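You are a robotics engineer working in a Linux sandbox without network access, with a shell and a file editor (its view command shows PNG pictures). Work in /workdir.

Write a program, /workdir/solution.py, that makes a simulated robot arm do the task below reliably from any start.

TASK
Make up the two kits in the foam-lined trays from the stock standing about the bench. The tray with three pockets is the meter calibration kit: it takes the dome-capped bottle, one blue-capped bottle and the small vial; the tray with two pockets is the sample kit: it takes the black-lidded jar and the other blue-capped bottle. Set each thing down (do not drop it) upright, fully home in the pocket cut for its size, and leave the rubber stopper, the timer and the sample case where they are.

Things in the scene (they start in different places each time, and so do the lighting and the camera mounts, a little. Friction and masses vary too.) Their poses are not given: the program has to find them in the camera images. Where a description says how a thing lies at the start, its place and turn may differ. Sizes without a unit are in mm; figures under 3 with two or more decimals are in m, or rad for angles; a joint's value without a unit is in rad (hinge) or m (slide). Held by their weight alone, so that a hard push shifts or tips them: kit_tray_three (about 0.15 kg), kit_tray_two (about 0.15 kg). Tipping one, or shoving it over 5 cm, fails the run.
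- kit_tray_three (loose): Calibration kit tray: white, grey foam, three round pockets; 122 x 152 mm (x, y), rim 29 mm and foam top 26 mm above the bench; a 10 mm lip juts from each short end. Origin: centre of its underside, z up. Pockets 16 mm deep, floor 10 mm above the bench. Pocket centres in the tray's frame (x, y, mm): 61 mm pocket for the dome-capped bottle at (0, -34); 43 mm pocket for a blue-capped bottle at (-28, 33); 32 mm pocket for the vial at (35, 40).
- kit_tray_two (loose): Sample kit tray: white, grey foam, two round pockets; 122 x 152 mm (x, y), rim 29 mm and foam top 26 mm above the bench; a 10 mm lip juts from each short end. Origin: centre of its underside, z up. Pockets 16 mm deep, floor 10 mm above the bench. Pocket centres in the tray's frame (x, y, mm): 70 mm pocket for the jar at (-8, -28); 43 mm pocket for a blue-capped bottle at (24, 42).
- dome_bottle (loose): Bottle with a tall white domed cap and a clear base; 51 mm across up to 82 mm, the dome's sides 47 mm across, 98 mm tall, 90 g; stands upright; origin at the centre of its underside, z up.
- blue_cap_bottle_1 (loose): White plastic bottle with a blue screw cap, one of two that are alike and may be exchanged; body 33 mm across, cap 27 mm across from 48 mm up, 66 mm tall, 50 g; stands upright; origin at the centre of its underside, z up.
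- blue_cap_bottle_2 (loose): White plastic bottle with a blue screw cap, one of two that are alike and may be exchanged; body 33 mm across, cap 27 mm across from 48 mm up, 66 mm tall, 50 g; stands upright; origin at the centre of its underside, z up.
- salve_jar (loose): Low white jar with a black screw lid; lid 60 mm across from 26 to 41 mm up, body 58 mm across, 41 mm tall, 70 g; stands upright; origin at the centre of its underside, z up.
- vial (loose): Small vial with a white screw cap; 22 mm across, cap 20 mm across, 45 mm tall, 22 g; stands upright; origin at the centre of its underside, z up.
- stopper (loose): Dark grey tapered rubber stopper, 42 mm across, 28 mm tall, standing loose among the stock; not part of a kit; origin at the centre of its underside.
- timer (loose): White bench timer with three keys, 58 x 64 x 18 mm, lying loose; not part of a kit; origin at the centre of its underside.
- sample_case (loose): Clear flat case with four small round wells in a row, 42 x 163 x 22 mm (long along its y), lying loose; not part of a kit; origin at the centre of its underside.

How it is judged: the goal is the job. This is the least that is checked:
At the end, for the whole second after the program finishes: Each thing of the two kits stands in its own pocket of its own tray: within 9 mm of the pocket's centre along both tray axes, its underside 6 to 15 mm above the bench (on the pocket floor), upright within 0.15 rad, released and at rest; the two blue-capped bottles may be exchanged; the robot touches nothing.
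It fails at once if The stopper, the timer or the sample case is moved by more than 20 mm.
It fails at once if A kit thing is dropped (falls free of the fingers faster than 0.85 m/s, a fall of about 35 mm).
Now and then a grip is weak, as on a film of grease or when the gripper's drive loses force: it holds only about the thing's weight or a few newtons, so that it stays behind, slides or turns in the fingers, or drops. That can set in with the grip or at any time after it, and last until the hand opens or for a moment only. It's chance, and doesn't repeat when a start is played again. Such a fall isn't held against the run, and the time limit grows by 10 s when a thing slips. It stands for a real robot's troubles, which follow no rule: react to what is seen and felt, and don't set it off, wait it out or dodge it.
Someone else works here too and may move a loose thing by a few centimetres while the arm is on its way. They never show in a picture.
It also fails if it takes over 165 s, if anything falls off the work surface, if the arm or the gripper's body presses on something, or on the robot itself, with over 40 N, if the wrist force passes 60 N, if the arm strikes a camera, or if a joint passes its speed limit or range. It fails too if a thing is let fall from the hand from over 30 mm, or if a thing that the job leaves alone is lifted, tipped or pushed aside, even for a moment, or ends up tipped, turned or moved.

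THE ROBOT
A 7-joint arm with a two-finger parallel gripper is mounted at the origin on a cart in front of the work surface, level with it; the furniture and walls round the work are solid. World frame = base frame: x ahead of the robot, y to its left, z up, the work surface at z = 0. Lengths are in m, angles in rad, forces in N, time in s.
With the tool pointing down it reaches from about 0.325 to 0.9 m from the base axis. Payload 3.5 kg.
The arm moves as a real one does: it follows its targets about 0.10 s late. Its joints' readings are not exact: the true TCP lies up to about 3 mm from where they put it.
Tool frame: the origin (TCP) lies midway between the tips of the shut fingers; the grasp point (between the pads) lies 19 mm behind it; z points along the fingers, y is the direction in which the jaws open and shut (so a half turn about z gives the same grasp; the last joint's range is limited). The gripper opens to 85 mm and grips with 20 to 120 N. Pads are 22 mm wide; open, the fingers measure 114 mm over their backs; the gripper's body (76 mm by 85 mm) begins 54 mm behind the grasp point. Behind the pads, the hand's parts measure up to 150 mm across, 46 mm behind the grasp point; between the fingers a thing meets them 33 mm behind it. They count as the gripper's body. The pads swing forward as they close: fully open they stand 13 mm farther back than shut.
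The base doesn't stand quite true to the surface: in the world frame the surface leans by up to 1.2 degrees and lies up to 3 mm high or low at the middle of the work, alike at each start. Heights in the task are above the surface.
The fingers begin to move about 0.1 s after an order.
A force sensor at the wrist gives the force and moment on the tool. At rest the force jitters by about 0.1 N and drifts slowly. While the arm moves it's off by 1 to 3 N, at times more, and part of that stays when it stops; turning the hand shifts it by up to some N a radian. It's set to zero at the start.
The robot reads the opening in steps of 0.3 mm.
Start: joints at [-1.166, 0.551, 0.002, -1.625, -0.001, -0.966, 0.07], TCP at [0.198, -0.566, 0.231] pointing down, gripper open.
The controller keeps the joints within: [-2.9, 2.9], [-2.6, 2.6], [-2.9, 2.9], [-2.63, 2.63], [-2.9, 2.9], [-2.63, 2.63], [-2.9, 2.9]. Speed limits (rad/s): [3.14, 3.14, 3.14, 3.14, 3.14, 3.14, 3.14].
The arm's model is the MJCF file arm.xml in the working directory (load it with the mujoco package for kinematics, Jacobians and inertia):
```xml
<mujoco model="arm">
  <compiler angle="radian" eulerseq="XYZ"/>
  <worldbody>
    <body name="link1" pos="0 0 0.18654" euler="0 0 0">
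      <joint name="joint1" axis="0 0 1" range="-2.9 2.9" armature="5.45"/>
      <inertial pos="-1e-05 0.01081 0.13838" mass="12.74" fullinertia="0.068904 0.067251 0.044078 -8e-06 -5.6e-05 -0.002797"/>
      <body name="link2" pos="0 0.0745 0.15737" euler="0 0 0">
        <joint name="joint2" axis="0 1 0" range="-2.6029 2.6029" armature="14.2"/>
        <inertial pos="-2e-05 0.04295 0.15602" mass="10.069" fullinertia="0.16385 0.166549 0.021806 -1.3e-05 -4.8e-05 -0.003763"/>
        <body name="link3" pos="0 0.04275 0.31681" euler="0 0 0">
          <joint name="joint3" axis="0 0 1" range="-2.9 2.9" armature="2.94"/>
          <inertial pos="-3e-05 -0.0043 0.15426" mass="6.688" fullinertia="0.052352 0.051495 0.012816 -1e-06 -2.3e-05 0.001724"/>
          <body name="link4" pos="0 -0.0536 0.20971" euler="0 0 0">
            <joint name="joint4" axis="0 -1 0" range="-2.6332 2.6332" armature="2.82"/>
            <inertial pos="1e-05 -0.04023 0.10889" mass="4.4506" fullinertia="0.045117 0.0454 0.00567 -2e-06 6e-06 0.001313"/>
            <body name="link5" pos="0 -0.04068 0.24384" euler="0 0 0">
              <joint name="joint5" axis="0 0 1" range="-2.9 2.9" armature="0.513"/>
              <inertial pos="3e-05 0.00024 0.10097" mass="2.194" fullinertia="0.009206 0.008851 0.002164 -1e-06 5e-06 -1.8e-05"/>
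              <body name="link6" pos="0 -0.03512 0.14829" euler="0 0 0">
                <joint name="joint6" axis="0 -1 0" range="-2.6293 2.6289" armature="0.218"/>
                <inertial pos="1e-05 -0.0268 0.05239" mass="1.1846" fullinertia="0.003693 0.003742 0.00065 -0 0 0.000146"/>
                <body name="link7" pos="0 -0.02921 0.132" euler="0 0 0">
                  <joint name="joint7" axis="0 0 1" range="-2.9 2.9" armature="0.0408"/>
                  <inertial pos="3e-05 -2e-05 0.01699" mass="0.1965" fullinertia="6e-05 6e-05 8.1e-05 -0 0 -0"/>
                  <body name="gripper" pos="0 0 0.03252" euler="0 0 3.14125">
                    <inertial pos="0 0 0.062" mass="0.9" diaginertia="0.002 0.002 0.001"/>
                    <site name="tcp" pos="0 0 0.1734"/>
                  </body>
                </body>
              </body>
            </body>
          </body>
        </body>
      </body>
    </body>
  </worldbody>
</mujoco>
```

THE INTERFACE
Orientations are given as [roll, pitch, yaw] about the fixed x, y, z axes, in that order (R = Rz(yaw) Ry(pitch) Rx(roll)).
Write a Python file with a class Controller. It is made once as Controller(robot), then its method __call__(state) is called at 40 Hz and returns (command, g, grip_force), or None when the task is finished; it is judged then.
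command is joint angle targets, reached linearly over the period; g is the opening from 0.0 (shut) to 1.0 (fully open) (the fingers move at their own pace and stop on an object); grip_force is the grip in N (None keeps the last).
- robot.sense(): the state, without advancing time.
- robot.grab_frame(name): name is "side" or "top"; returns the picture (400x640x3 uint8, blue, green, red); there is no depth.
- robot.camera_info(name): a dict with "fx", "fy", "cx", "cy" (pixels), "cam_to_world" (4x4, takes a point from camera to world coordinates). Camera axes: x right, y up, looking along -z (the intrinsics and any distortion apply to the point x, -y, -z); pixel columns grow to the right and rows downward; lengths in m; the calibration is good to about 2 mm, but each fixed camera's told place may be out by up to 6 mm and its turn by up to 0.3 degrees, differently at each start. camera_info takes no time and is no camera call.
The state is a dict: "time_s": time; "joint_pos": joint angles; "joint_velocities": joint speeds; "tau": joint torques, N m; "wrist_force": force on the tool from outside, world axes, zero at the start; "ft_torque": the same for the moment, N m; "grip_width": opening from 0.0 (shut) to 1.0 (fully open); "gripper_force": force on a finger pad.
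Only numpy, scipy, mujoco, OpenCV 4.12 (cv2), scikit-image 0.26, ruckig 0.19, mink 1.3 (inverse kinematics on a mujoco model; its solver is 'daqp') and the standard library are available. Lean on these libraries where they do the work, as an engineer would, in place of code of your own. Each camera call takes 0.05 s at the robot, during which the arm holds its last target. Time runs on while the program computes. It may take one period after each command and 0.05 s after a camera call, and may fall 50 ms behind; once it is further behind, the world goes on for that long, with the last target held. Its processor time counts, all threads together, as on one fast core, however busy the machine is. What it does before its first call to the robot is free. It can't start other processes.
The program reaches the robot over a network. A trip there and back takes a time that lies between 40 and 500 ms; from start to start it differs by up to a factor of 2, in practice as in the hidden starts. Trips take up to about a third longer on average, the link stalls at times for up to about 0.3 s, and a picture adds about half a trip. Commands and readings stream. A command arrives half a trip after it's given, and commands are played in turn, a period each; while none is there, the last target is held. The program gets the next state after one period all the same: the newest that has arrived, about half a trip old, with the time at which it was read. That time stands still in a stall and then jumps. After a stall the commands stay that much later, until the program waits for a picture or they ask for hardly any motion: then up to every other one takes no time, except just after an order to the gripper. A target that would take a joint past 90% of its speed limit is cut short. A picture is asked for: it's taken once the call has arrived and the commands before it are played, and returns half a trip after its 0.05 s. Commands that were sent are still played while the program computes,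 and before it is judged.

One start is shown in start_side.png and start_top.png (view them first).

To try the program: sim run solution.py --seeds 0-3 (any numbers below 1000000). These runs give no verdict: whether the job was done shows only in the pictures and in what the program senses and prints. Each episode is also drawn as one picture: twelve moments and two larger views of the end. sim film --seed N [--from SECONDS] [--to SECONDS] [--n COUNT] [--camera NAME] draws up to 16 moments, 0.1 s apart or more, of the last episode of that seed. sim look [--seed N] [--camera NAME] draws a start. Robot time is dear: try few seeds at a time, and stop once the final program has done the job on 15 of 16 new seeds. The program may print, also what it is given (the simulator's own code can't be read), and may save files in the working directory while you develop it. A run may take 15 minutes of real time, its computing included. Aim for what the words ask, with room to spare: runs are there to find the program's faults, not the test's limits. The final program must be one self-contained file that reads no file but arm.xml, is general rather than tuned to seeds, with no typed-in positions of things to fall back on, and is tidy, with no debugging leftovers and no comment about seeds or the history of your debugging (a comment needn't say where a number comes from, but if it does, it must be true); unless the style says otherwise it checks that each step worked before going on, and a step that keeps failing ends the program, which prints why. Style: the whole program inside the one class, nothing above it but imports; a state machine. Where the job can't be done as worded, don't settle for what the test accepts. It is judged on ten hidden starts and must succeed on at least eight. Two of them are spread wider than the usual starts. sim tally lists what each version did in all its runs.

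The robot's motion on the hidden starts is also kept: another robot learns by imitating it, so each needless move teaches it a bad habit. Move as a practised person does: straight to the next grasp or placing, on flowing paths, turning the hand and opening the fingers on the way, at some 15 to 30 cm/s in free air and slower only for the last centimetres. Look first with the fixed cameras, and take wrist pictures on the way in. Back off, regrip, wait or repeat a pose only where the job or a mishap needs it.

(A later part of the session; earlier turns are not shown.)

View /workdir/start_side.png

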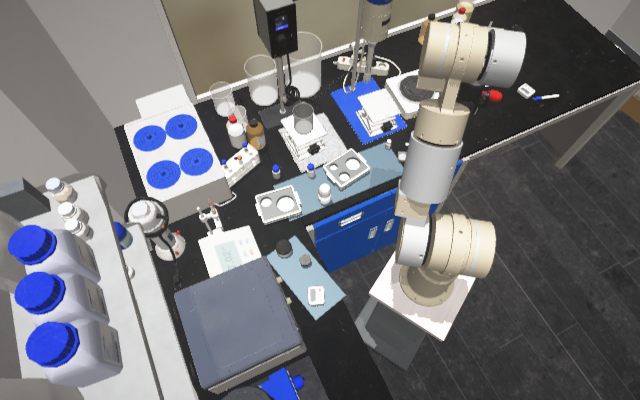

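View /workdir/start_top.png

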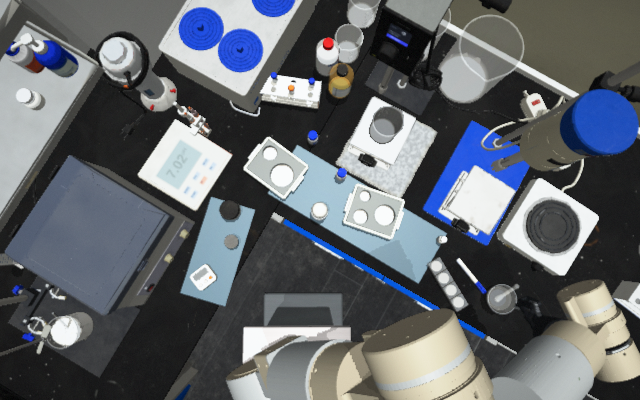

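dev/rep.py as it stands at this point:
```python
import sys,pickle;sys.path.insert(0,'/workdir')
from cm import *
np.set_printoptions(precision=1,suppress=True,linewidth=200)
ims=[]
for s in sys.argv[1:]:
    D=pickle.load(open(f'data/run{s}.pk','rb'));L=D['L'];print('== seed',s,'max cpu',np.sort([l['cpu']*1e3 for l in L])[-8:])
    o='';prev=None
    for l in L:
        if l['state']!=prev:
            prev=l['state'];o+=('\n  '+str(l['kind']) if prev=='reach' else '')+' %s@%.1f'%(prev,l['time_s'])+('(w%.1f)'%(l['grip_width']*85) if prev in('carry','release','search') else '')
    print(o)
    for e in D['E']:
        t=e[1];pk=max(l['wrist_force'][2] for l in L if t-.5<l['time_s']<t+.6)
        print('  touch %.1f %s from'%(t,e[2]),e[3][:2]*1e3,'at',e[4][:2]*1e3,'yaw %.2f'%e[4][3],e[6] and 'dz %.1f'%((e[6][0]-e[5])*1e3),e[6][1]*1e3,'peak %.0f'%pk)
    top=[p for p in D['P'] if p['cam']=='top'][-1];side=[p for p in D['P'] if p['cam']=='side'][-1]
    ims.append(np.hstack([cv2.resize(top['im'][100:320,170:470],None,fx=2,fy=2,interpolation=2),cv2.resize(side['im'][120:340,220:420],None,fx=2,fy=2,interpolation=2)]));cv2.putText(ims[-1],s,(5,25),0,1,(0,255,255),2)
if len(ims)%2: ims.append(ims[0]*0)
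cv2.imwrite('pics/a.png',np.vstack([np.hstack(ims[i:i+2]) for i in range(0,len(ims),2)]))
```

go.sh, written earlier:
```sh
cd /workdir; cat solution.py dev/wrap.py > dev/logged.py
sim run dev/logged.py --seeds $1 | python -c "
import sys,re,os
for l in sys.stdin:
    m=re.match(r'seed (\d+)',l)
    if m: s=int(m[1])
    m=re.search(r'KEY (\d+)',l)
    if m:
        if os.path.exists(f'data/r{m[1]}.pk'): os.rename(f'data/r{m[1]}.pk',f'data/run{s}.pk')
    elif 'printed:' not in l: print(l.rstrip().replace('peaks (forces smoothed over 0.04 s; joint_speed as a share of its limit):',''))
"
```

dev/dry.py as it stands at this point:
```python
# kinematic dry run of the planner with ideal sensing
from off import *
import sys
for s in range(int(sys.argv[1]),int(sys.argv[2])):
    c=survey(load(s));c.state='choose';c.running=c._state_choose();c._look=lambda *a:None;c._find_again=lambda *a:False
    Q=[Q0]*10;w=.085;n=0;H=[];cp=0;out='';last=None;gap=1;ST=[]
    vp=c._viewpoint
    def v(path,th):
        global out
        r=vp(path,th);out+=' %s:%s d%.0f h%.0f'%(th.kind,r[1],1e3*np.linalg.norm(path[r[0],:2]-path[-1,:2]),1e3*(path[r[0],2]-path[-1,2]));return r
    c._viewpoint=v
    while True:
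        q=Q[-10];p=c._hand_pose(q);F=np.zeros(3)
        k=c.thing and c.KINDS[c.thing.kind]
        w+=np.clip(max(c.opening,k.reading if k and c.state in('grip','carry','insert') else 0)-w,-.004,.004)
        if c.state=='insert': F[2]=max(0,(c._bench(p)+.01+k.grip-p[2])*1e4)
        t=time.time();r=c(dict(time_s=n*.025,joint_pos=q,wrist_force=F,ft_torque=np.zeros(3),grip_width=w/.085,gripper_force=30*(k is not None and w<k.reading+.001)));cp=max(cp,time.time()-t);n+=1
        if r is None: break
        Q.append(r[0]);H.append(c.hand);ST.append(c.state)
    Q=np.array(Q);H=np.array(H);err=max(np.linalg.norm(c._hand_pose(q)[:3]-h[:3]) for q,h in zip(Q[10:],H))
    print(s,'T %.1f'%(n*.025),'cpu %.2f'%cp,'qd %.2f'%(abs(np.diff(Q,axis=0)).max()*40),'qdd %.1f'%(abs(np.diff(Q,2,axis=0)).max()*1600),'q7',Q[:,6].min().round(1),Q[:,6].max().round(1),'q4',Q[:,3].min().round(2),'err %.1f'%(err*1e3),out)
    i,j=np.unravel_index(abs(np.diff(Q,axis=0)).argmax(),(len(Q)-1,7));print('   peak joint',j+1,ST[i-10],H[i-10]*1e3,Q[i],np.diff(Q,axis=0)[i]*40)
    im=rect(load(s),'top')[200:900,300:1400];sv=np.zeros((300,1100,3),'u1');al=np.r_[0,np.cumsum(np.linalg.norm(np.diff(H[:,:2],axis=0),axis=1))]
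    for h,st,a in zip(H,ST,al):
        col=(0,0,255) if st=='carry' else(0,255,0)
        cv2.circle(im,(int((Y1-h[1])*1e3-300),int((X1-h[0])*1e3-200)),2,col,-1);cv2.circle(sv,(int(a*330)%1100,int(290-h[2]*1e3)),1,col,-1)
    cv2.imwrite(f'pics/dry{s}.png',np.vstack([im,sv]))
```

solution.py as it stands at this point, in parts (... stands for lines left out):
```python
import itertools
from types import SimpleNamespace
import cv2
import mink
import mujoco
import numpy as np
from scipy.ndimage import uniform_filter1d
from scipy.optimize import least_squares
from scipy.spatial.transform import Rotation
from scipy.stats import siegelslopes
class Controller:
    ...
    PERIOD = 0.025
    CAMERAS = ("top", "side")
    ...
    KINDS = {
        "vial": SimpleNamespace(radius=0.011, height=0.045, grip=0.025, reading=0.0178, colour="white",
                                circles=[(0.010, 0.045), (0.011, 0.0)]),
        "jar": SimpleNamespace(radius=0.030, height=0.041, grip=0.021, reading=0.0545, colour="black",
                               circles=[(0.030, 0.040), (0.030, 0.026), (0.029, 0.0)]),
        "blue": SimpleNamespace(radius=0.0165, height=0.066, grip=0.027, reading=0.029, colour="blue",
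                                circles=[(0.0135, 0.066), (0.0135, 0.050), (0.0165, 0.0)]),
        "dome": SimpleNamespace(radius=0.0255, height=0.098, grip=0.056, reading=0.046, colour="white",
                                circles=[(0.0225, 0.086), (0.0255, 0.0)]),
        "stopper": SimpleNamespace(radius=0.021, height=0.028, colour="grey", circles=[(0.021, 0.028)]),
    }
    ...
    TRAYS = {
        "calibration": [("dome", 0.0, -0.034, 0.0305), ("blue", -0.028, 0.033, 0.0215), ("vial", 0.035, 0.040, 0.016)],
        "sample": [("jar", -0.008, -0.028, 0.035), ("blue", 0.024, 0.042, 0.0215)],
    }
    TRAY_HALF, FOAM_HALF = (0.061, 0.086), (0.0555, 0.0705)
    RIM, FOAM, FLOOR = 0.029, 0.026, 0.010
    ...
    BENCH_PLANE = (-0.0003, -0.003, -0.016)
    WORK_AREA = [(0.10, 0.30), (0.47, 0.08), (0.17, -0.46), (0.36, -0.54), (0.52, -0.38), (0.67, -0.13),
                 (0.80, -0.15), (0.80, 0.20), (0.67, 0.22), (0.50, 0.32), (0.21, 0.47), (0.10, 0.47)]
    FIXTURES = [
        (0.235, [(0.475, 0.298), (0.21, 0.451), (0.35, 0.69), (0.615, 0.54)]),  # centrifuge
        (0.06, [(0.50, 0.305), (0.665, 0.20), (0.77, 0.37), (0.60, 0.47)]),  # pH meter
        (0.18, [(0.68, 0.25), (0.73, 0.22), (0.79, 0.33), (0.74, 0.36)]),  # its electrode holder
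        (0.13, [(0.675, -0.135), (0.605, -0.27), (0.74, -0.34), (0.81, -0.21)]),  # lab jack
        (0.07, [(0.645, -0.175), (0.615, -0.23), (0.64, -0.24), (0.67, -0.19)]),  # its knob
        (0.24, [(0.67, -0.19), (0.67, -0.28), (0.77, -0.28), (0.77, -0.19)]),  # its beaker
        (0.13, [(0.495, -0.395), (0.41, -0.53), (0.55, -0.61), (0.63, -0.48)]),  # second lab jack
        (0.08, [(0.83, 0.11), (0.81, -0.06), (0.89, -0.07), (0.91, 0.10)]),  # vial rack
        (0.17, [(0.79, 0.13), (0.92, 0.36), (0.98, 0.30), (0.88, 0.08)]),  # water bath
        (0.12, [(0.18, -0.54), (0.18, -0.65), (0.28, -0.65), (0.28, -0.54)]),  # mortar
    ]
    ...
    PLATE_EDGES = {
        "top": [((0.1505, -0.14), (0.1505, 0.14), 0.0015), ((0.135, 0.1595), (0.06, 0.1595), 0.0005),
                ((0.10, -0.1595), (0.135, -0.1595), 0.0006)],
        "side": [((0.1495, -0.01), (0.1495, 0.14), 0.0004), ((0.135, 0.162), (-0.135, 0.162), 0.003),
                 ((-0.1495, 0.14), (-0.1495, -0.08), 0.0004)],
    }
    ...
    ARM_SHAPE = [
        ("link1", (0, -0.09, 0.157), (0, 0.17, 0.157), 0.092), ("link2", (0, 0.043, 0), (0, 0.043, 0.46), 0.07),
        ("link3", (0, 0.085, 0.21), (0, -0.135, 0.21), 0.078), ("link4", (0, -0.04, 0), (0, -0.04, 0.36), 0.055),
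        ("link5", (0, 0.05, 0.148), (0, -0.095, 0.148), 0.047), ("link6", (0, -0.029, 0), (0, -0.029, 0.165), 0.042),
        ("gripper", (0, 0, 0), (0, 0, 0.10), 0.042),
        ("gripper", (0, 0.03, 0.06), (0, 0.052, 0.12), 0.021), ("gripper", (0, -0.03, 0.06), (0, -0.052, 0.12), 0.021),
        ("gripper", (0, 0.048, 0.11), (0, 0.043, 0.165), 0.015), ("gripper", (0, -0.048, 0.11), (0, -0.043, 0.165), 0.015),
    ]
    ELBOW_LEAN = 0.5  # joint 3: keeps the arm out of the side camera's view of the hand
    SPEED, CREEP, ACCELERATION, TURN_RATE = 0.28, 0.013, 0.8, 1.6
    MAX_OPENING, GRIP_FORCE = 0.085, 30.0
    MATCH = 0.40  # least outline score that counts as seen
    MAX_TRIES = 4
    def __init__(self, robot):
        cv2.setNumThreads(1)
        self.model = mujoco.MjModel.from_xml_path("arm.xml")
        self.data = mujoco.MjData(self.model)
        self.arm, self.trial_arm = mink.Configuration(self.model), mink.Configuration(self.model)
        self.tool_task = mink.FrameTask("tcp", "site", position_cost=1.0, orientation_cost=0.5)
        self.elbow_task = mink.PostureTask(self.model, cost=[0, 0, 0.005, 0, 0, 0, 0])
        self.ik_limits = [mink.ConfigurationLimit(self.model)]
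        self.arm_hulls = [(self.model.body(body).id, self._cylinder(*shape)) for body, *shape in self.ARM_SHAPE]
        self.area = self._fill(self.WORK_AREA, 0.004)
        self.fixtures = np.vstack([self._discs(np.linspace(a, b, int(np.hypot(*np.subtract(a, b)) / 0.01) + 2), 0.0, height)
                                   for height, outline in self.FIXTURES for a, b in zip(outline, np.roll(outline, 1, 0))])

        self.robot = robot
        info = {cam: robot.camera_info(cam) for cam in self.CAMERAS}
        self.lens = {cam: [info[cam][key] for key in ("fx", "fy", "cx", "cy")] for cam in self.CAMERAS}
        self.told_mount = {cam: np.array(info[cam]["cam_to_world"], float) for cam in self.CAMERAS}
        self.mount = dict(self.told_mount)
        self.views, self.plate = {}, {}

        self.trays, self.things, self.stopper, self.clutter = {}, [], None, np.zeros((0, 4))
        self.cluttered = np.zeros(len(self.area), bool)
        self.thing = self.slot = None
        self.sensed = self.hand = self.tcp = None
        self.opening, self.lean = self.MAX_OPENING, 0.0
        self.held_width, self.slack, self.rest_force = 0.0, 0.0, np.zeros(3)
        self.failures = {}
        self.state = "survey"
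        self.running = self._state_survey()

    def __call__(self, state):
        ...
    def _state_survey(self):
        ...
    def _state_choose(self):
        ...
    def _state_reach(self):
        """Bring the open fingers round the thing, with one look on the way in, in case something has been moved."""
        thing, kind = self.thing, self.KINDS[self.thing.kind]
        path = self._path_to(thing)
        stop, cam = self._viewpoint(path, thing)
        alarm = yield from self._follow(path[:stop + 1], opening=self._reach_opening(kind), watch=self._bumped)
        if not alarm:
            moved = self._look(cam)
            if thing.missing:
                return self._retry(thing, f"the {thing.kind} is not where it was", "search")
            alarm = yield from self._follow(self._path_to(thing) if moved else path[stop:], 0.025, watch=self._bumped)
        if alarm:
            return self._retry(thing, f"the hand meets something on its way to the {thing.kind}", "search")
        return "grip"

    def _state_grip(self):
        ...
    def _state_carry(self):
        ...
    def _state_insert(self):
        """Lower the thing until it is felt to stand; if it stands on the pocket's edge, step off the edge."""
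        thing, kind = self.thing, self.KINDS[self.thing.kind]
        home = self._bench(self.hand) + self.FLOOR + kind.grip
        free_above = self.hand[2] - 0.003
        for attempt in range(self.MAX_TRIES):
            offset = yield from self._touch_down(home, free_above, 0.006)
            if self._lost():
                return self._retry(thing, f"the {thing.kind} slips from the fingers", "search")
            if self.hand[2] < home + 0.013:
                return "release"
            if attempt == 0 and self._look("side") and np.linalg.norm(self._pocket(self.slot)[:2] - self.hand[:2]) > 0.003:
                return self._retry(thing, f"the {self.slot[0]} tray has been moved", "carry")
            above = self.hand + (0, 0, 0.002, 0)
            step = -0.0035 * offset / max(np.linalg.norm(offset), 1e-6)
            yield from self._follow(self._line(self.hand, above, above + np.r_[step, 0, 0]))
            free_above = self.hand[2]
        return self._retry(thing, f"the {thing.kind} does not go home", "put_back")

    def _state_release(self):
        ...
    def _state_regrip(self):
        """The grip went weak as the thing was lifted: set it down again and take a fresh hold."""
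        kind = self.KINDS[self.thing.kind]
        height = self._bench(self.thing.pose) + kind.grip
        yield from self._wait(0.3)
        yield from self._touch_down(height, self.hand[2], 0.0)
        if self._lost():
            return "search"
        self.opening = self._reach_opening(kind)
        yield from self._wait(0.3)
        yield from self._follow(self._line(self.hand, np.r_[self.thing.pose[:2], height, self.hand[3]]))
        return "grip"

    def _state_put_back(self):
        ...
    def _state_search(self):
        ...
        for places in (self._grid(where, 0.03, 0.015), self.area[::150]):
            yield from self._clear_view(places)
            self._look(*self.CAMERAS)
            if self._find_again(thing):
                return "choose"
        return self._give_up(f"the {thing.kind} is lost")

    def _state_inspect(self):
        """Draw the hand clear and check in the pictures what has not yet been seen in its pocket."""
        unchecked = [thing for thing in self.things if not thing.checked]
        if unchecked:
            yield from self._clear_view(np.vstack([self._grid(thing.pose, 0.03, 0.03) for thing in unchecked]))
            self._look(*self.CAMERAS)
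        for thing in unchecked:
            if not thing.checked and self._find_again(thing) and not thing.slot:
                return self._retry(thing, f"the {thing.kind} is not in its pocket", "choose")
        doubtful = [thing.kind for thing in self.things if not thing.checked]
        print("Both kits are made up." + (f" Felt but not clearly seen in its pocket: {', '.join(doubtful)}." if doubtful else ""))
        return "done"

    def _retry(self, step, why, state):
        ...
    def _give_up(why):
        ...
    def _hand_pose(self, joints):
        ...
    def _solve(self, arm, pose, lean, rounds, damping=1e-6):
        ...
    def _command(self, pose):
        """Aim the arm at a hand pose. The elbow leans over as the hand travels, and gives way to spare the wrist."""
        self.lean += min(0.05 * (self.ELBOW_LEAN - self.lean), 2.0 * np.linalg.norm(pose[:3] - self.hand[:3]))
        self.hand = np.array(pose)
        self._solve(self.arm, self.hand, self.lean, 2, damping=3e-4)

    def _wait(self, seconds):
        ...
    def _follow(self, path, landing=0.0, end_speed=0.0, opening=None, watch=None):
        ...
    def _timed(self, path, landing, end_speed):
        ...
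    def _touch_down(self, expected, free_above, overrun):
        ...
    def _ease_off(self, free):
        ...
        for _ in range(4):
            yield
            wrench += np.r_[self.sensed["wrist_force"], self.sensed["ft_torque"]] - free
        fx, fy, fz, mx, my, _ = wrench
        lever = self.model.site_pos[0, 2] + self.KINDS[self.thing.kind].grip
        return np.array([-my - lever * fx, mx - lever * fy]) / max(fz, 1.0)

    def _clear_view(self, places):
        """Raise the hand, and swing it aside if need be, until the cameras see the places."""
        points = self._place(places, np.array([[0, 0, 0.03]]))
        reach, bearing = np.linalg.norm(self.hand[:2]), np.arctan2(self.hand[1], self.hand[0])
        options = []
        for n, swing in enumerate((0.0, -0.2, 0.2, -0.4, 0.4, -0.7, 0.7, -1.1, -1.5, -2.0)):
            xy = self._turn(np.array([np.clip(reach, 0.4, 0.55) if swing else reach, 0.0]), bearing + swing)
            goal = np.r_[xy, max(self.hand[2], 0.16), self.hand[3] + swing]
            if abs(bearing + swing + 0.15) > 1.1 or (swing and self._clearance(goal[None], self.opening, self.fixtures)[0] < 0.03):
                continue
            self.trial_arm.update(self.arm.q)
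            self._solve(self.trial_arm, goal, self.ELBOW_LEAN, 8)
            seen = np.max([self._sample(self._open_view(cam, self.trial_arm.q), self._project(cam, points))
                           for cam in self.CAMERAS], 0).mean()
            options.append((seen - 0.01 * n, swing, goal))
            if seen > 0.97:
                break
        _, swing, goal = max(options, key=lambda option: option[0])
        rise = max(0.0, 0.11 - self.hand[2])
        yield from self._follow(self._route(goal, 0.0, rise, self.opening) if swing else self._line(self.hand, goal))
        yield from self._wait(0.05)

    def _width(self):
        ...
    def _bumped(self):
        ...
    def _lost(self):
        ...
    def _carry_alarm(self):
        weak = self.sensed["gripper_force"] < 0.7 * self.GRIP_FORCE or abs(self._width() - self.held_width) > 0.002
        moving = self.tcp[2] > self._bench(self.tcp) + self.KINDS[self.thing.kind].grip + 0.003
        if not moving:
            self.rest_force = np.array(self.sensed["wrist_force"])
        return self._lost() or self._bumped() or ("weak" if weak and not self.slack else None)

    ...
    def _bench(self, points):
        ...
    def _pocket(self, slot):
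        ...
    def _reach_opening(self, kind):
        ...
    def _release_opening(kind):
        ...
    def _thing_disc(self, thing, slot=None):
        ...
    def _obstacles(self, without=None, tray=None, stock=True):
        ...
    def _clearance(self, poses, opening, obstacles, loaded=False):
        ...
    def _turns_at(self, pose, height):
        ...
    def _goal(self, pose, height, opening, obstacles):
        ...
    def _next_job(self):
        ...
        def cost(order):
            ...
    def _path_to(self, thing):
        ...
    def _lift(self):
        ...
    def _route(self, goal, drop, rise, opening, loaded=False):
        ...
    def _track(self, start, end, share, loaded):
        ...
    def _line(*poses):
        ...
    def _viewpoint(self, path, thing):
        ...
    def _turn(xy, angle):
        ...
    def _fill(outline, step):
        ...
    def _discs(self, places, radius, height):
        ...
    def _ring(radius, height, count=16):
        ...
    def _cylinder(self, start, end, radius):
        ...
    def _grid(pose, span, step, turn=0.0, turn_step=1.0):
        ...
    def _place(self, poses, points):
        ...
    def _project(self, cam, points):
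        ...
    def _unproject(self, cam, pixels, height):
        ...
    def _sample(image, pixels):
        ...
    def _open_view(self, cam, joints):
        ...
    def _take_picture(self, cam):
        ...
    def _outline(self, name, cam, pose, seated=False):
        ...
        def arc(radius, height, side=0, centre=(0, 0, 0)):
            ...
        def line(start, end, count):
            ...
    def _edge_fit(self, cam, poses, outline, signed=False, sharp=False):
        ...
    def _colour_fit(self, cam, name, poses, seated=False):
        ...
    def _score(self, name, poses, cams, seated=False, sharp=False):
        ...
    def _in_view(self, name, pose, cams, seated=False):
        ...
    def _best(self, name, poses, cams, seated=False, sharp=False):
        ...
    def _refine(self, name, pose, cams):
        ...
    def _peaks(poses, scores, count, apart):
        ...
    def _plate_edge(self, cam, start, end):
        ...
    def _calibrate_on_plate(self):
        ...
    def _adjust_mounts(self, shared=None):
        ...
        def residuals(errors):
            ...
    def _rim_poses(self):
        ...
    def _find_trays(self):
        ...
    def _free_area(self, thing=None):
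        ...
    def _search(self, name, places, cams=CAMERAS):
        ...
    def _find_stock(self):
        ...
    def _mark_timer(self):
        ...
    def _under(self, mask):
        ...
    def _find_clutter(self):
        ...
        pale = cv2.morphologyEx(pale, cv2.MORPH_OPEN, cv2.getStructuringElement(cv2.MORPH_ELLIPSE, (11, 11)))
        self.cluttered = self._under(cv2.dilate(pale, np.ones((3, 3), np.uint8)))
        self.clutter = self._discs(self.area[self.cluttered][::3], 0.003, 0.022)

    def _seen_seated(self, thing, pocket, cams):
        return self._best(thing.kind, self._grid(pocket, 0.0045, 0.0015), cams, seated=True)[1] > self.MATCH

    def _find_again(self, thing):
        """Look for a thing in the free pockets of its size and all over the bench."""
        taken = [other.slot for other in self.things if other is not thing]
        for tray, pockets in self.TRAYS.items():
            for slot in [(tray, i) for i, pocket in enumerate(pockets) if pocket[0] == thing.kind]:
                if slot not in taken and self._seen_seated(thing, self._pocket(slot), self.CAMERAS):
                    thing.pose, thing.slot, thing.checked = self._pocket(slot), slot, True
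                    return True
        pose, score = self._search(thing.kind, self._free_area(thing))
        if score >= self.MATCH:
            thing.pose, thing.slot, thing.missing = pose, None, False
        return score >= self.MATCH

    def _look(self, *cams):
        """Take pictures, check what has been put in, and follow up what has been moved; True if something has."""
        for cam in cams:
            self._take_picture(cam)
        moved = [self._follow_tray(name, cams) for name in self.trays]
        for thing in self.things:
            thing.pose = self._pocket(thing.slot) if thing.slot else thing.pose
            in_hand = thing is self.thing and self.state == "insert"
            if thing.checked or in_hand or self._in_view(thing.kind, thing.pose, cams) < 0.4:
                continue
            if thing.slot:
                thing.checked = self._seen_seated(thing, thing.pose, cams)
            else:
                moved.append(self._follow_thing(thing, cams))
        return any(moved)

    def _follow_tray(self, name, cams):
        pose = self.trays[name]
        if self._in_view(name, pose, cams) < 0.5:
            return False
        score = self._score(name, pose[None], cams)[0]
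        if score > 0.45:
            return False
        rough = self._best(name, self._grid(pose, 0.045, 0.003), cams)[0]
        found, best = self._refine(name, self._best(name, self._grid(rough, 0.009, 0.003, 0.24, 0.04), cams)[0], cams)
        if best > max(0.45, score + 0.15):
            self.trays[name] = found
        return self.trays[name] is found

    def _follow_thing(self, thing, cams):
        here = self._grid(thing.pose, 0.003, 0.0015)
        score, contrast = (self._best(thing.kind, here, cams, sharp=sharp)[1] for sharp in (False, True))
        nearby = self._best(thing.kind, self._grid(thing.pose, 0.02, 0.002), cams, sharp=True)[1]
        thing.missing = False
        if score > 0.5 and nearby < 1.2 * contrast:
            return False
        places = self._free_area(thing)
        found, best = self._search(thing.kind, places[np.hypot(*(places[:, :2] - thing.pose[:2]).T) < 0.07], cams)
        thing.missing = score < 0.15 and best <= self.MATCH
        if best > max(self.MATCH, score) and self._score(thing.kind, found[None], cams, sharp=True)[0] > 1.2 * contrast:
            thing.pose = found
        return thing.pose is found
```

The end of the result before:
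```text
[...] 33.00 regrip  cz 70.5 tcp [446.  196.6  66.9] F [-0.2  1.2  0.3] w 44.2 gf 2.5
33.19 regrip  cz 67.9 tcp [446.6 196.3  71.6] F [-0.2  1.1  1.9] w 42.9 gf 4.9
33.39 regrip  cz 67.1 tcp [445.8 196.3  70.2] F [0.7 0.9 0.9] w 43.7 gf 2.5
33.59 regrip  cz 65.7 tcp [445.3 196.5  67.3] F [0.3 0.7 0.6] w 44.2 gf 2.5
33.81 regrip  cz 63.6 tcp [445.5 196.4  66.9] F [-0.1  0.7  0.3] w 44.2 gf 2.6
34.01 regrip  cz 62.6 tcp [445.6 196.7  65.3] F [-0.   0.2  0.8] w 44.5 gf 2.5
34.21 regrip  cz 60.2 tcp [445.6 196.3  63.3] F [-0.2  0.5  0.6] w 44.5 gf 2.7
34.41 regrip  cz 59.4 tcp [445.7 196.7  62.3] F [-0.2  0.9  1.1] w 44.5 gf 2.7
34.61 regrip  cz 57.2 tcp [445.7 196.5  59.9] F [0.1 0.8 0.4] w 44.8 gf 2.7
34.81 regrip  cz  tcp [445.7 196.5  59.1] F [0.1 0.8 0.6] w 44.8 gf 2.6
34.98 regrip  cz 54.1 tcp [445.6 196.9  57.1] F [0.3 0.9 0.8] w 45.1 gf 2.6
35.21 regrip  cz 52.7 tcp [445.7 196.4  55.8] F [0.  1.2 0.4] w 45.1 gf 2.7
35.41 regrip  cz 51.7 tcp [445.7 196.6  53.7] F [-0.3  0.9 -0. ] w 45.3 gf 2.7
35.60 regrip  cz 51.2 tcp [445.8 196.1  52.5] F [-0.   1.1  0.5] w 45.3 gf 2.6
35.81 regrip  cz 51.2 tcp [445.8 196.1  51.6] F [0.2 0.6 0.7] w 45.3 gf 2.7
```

```bash
cd /workdir; python - <<'E'
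s=open('/workdir/solution.py').read()
def rep(a,b):
    global s
    assert a in s,a
    s=s.replace(a,b)
def cut(a,b,new):
    global s
    i=s.index(a);j=s.index(b,i);s=s[:i]+new+s[j:]
cut("        stop, cam = self._viewpoint(path, thing)","        if alarm:\n            return self._retry(thing, f\"the hand meets",'''        opening, alarm = self._reach_opening(kind), None
        if not self.just_looked or np.linalg.norm(path[-1, :2] - path[0, :2]) > 0.05:
            stop, cam = self._viewpoint(path, thing)
            alarm = yield from self._follow(path[:stop + 1], opening=opening, watch=self._bumped)
            if not alarm:
                path = self._path_to(thing) if self._look(cam) else path[stop:]
                if thing.missing:
                    return self._retry(thing, f"the {thing.kind} is not where it was", "search")
        alarm = alarm or (yield from self._follow(path, 0.025, opening=opening, watch=self._bumped))
''')
rep("        self.hand = np.array(pose)\n","        self.hand, self.just_looked = np.array(pose), False\n")
rep("        moved = [self._follow_tray","        self.just_looked = True\n        moved = [self._follow_tray")
rep("self.views, self.plate = {}, {}","self.views, self.plate, self.just_looked = {}, {}, False")
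cut("        yield from self._wait(0.3)\n        where =","    def _state_inspect",'''        if not self._lost():
            yield from self._wait(0.3)
        where = np.r_[self.tcp[:2], 0.0]
        for places, cams in ((self._grid(where, 0.03, 0.015), self.CAMERAS), (self._grid(where, 0.1, 0.04), ["top"]),
                             (self.area[::150], ["top"])):
            yield from self._clear_view(places, cams)
            self._look(*self.CAMERAS)
            if self._find_again(thing, where):
                return "choose"
        return self._give_up(f"the {thing.kind} is nowhere to be seen standing upright")

''')
rep("def _clear_view(self, places):","def _clear_view(self, places, cams=CAMERAS):")
rep("until the cameras see the places","until one or other of the cameras sees the places")
rep("                           for cam in self.CAMERAS], 0).mean()","                           for cam in cams], 0).mean()")
rep("self._find_again(thing) and","self._find_again(thing, thing.pose) and")
rep('''    def _find_again(self, thing):
        """Look for a thing in the free pockets of its size and all over the bench."""''','''    def _find_again(self, thing, near):
        """Look for a thing in the free pockets of its size, then near a place, then all over the bench."""''')
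cut("        pose, score = self._search(thing.kind, self._free_area(thing))\n        if score >= self.MATCH:\n            thing.pose, thing.slot","    def _look",'''        places = self._free_area(thing)
        for radius, least in ((0.05, 0.85 * self.MATCH), (2.0, 1.15 * self.MATCH)):
            pose, score = self._search(thing.kind, places[np.hypot(*(places[:, :2] - near[:2]).T) < radius])
            if score >= least:
                thing.pose, thing.slot, thing.missing = pose, None, False
                return True
        return False

''')
rep('''            if attempt == 0 and self._look''','''            if self.slack:
                break
            if attempt == 0 and self._look''')
rep("abs(self._width() - self.held_width) > 0.002","abs(self._width() - self.held_width) > 0.0015")
cut('''        if score > 0.45:
            return False
        rough''',"        return self.trays[name] is found",'''        near, best = self._best(name, self._grid(pose, 0.006, 0.002), cams)
        if best > 0.45 and best < score + 0.1:
            return False
        if best <= 0.45:
            near = self._best(name, self._grid(pose, 0.045, 0.003), cams)[0]
        found, best = self._refine(name, self._best(name, self._grid(near, 0.009, 0.003, 0.24, 0.04), cams)[0], cams)
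        if best > max(0.45, score + 0.1):
            self.trays[name] = found
''')
open('/workdir/solution.py','w').write(s)
E
sed -i "s/c._look=lambda \*a:None/c._look=lambda *a:None/" dev/dry.py; OMP_NUM_THREADS=1 python dev/dry.py 0 1; bash dev/go.sh 12-23 | grep -v drawn;  python dev/rep.py 12 13 14 15 16 17 18 19 20 21 22 23 | grep -v touch
```

View /workdir/pics/a.png

```text
Both kits are made up. Felt but not clearly seen in its pocket: blue, blue, dome, jar, vial.
0 T 36.6 cpu 0.06 qd 1.43 qdd 20.9 q7 0.1 2.1 q4 -2.41 err 0.0  blue:side d0 h65 blue:side d25 h73 vial:side d10 h64 dome:side d30 h72 jar:side d3 h66
   peak joint 7 carry [ 555.7  -25.4  137.5 -709.9] [-0.3  0.5  0.5 -2.  -0.4 -0.7  1.1] [ 0.6  0.1 -0.2  0.2  0.1 -0.   1.4]
seed 12: ran (58.64 s, 0.74 s of it while the program computed)
   {'wrist_N': 27.67, 'joint_speed': 0.42}
    6.3 s: the vial slips from the fingers; trying again
    19.0 s: the grip on the blue is weak; trying again
    Both kits are made up.
seed 13: ran (50.61 s, 0.52 s of it while the program computed)
   {'wrist_N': 18.25, 'joint_speed': 0.5}; upsets: ['dome_bottle was moved 32 mm at 19.1 s']
    13.9 s: the grip on the jar is weak; trying again
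    Both kits are made up.
seed 14: ran (46.0 s, 0.51 s of it while the program computed)
   {'wrist_N': 20.18, 'joint_speed': 0.45}
    Both kits are made up.
seed 15: ran (54.69 s, 0.73 s of it while the program computed)
   {'wrist_N': 24.35, 'joint_speed': 0.45}
    15.8 s: the grip on the blue is weak; trying again
    Both kits are made up.
seed 16: ran (42.08 s, 0.71 s of it while the program computed)
   {'wrist_N': 17.01, 'joint_speed': 0.47}; upsets: ['dome_bottle was moved 20 mm at 5.9 s']
    38.8 s: the dome is not gripped squarely; trying again
    Both kits are made up.
seed 17: ran (46.37 s, 0.54 s of it while the program computed)
   {'wrist_N': 21.05, 'joint_speed': 0.42}
    Both kits are made up. Felt but not clearly seen in its pocket: dome.
seed 18: ran (58.91 s, 1.07 s of it while the program computed)
   {'wrist_N': 20.55, 'joint_speed': 0.61}; upsets: ['dome_bottle was moved 35 mm at 6.5 s']
    34.0 s: the calibration tray has been moved; trying again
    39.4 s: the vial does not go home; trying again
    Both kits are made up. Felt but not clearly seen in its pocket: dome.
seed 19: ran (54.08 s, 0.71 s of it while the program computed)
   {'wrist_N': 19.52, 'joint_speed': 0.47}
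    14.0 s: the grip on the blue is weak; trying again
    Both kits are made up. Felt but not clearly seen in its pocket: vial.
seed 20: ran (43.94 s, 0.67 s of it while the program computed)
   {'wrist_N': 24.8, 'joint_speed': 0.56}; upsets: ['dome_bottle was moved 26 mm at 9.8 s']
    Both kits are made up.
seed 21: ran (50.72 s, 0.79 s of it while the program computed)
   {'wrist_N': 21.02, 'joint_speed': 0.5}
    29.4 s: the grip on the jar is weak; trying again
    Both kits are made up.
seed 22: ran (43.95 s, 0.57 s of it while the program computed)
   {'wrist_N': 25.8, 'joint_speed': 0.45}
    Both kits are made up.
seed 23: ran (50.16 s, 0.62 s of it while the program computed)
   {'wrist_N': 22.6, 'joint_speed': 0.5}; upsets: ['dome_bottle was moved 27 mm at 6.5 s']
    15.2 s: the grip on the blue is weak; trying again
    Both kits are made up.
12 run
== seed 12 max cpu [  41.6   46.5   54.    55.    60.7   71.5  207.9 1112.5]

  vial reach@0.0 grip@4.9 carry@5.5(w18.4) search@6.3(w0.0)
  vial reach@7.1 grip@9.3 carry@10.0(w17.9) insert@11.4 release@14.4(w17.9)
  blue reach@14.6 grip@18.1 carry@18.7(w30.5) regrip@19.0 grip@21.0 carry@21.6(w30.5) insert@24.0 release@27.2(w30.5)
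  blue reach@27.4 grip@30.6 carry@31.2(w28.8) insert@32.7 release@35.3(w28.8)
  jar reach@35.5 grip@39.2 carry@39.8(w55.5) insert@42.3 release@45.2(w55.5)
  dome reach@45.4 grip@48.3 carry@49.0(w44.0) insert@52.0 release@55.2(w44.0) inspect@55.4 done@56.3
== seed 13 max cpu [  43.2   47.7   58.5   65.7   68.6   71.1  207.3 1139.3]

  blue reach@0.0 grip@4.3 carry@4.9(w30.5) insert@6.8 release@10.0(w30.5)
  jar reach@10.2 grip@12.9 carry@13.5(w54.9) regrip@13.9 search@14.2(w31.6)
  jar reach@15.1 grip@17.1 carry@17.6(w54.9) insert@19.1 release@21.9(w54.9)
  blue reach@22.1 grip@24.9 carry@25.6(w30.5) insert@27.3 release@29.6(w30.5)
  vial reach@29.8 grip@32.3 carry@32.9(w17.6) insert@34.8 release@36.9(w17.6)
  dome reach@37.1 grip@40.8 carry@41.5(w44.8) insert@44.7 release@47.5(w44.8) inspect@47.7 done@48.5
== seed 14 max cpu [  31.2   32.1   45.    50.7   55.1   55.8   59.3 1083.6]

  vial reach@0.0 grip@4.2 carry@4.8(w19.0) insert@6.4 release@9.3(w19.0)
  blue reach@9.5 grip@12.0 carry@12.6(w30.5) insert@14.1 release@16.8(w29.1)
  jar reach@17.0 grip@20.8 carry@21.4(w55.5) insert@24.0 release@26.4(w55.5)
  blue reach@26.6 grip@29.2 carry@29.8(w29.1) insert@31.4 release@33.4(w29.1)
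  dome reach@33.6 grip@36.5 carry@37.2(w45.3) insert@40.3 release@42.8(w45.3) inspect@43.0 done@43.9
== seed 15 max cpu [  35.8   38.    46.2   62.4   89.6   92.   240.  1267. ]

  vial reach@0.0 grip@4.4 carry@5.1(w18.4) insert@8.1 release@11.2(w18.4)
  blue reach@11.4 grip@14.8 carry@15.4(w29.9) regrip@15.8 grip@19.4 carry@20.1(w29.9) insert@21.6 release@24.0(w29.9)
  dome reach@24.2 grip@27.3 carry@28.0(w45.3) insert@29.8 release@32.5(w45.3)
  blue reach@32.7 grip@35.4 carry@36.1(w30.2) insert@38.0 release@40.8(w30.2)
  jar reach@41.0 grip@44.5 carry@45.1(w54.9) insert@48.3 release@51.1(w54.9) inspect@51.3 done@52.3
== seed 16 max cpu [  26.1   39.6   52.9   72.6  100.3  143.9  171.3 1362.4]

  blue reach@0.0 grip@3.9 carry@4.4(w30.2) insert@6.2 release@9.0(w30.2)
  vial reach@9.2 grip@11.8 carry@12.4(w18.4) insert@14.1 release@16.4(w18.4)
  jar reach@16.6 grip@20.1 carry@20.6(w56.3) insert@22.8 release@24.9(w56.0)
  blue reach@25.1 grip@27.8 carry@28.3(w30.5) insert@30.5 release@34.8(w30.2)
  dome reach@34.9 grip@38.1 search@38.8(w36.3) done@39.9
== seed 17 max cpu [  23.8   28.4   57.1   60.5   64.4  100.   123.8 1120.4]

  blue reach@0.0 grip@4.2 carry@4.8(w30.5) insert@6.5 release@10.1(w30.5)
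  vial reach@10.3 grip@13.1 carry@13.6(w18.7) insert@15.3 release@18.0(w18.7)
  blue reach@18.2 grip@20.9 carry@21.6(w28.6) insert@23.4 release@25.6(w28.6)
  jar reach@25.8 grip@28.5 carry@29.1(w54.9) insert@32.2 release@35.2(w54.9)
  dome reach@35.4 grip@38.3 carry@39.0(w44.5) insert@40.4 release@43.1(w44.5) inspect@43.3 done@44.2
== seed 18 max cpu [  71.    76.6   79.4   91.4  105.6  115.1  135.4 1247.2]

  blue reach@0.0 grip@4.5 carry@5.1(w30.5) insert@6.8 release@9.2(w30.5)
  blue reach@9.4 grip@13.5 carry@14.0(w29.1) insert@16.4 release@18.4(w29.1)
  jar reach@18.6 grip@21.3 carry@21.8(w55.2) insert@23.5 release@25.6(w55.2)
  vial reach@25.8 grip@29.1 carry@29.6(w19.0) insert@32.9 carry@34.0(w19.0) insert@35.3 put_back@39.4 search@45.3(w19.0)
  dome reach@46.6 grip@50.8 carry@51.4(w44.2) insert@53.8 release@55.9(w44.2) inspect@56.1 done@57.0
== seed 19 max cpu [  37.    38.6   39.2   46.9   48.4   48.9  151.7 1225.2]

  jar reach@0.0 grip@4.3 carry@4.8(w54.9) insert@7.8 release@9.9(w54.9)
  blue reach@10.1 grip@13.1 carry@13.6(w30.5) regrip@14.0 grip@18.7 carry@19.3(w30.5) insert@20.9 release@23.9(w30.5)
  blue reach@24.0 grip@27.1 carry@27.7(w30.2) insert@30.8 release@35.7(w31.9)
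  vial reach@35.9 grip@38.5 carry@39.0(w18.4) insert@41.6 release@43.6(w18.4)
  dome reach@43.8 grip@46.3 carry@46.9(w44.2) insert@48.7 release@50.8(w44.2) inspect@51.0 done@51.8
== seed 20 max cpu [  33.3   34.3   39.5   50.3   52.5   69.5  108.9 1276.6]

  vial reach@0.0 grip@4.1 carry@4.7(w18.7) insert@6.3 release@8.4(w18.7)
  blue reach@8.6 grip@11.5 carry@12.0(w30.2) insert@13.7 release@16.2(w30.2)
  jar reach@16.4 grip@19.7 carry@20.2(w55.5) insert@22.0 release@24.1(w55.5)
  blue reach@24.3 grip@27.4 carry@28.0(w30.2) insert@29.5 release@31.5(w30.2)
  dome reach@31.7 grip@34.1 carry@35.0(w45.1) insert@38.0 release@40.9(w45.1) inspect@41.1 done@41.9
== seed 21 max cpu [  33.4   40.2   57.8   69.1   83.3  161.3  225.1 1255.8]

  blue reach@0.0 grip@4.1 carry@4.7(w30.5) insert@6.3 release@9.0(w30.8)
  blue reach@9.2 grip@12.2 carry@12.8(w30.2) insert@14.5 release@16.4(w30.2)
  vial reach@16.6 grip@20.1 carry@20.7(w18.4) insert@22.9 release@24.8(w18.4)
  jar reach@25.1 grip@28.5 carry@29.0(w55.5) regrip@29.4 search@29.7(w19.5)
  jar reach@31.0 grip@33.8 carry@34.3(w55.2) insert@37.8 release@40.4(w55.2)
  dome reach@40.6 grip@43.4 carry@44.0(w43.7) insert@45.4 release@47.5(w43.7) inspect@47.7 done@48.6
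== seed 22 max cpu [  35.9   40.5   48.2   53.2   59.6   63.5  136.8 1236.2]

  vial reach@0.0 grip@3.8 carry@4.3(w18.7) insert@6.1 release@10.2(w18.7)
  blue reach@10.4 grip@12.8 carry@13.3(w30.2) insert@14.9 release@17.3(w30.2)
  jar reach@17.5 grip@20.0 carry@20.5(w55.8) insert@21.8 release@23.5(w54.4)
  blue reach@23.7 grip@26.3 carry@26.8(w29.1) insert@28.7 release@30.6(w29.1)
  dome reach@30.8 grip@34.2 carry@34.8(w44.8) insert@38.3 release@40.9(w44.8) inspect@41.1 done@41.9
== seed 23 max cpu [  35.9   46.6   50.4   55.    85.1   87.8  149.  1172.8]

  vial reach@0.0 grip@4.1 carry@4.7(w18.7) insert@7.9 release@11.1(w18.7)
  blue reach@11.3 grip@14.2 carry@14.8(w28.8) regrip@15.2 grip@18.4 carry@19.0(w28.8) insert@20.3 release@22.4(w28.8)
  dome reach@22.6 grip@26.0 carry@26.6(w44.8) insert@28.0 release@30.0(w44.8)
  jar reach@30.2 grip@33.0 carry@33.5(w54.7) insert@35.4 release@38.1(w54.7)
  blue reach@38.4 grip@41.3 carry@41.9(w30.8) insert@43.7 release@46.8(w30.8) inspect@47.0 done@48.0
```

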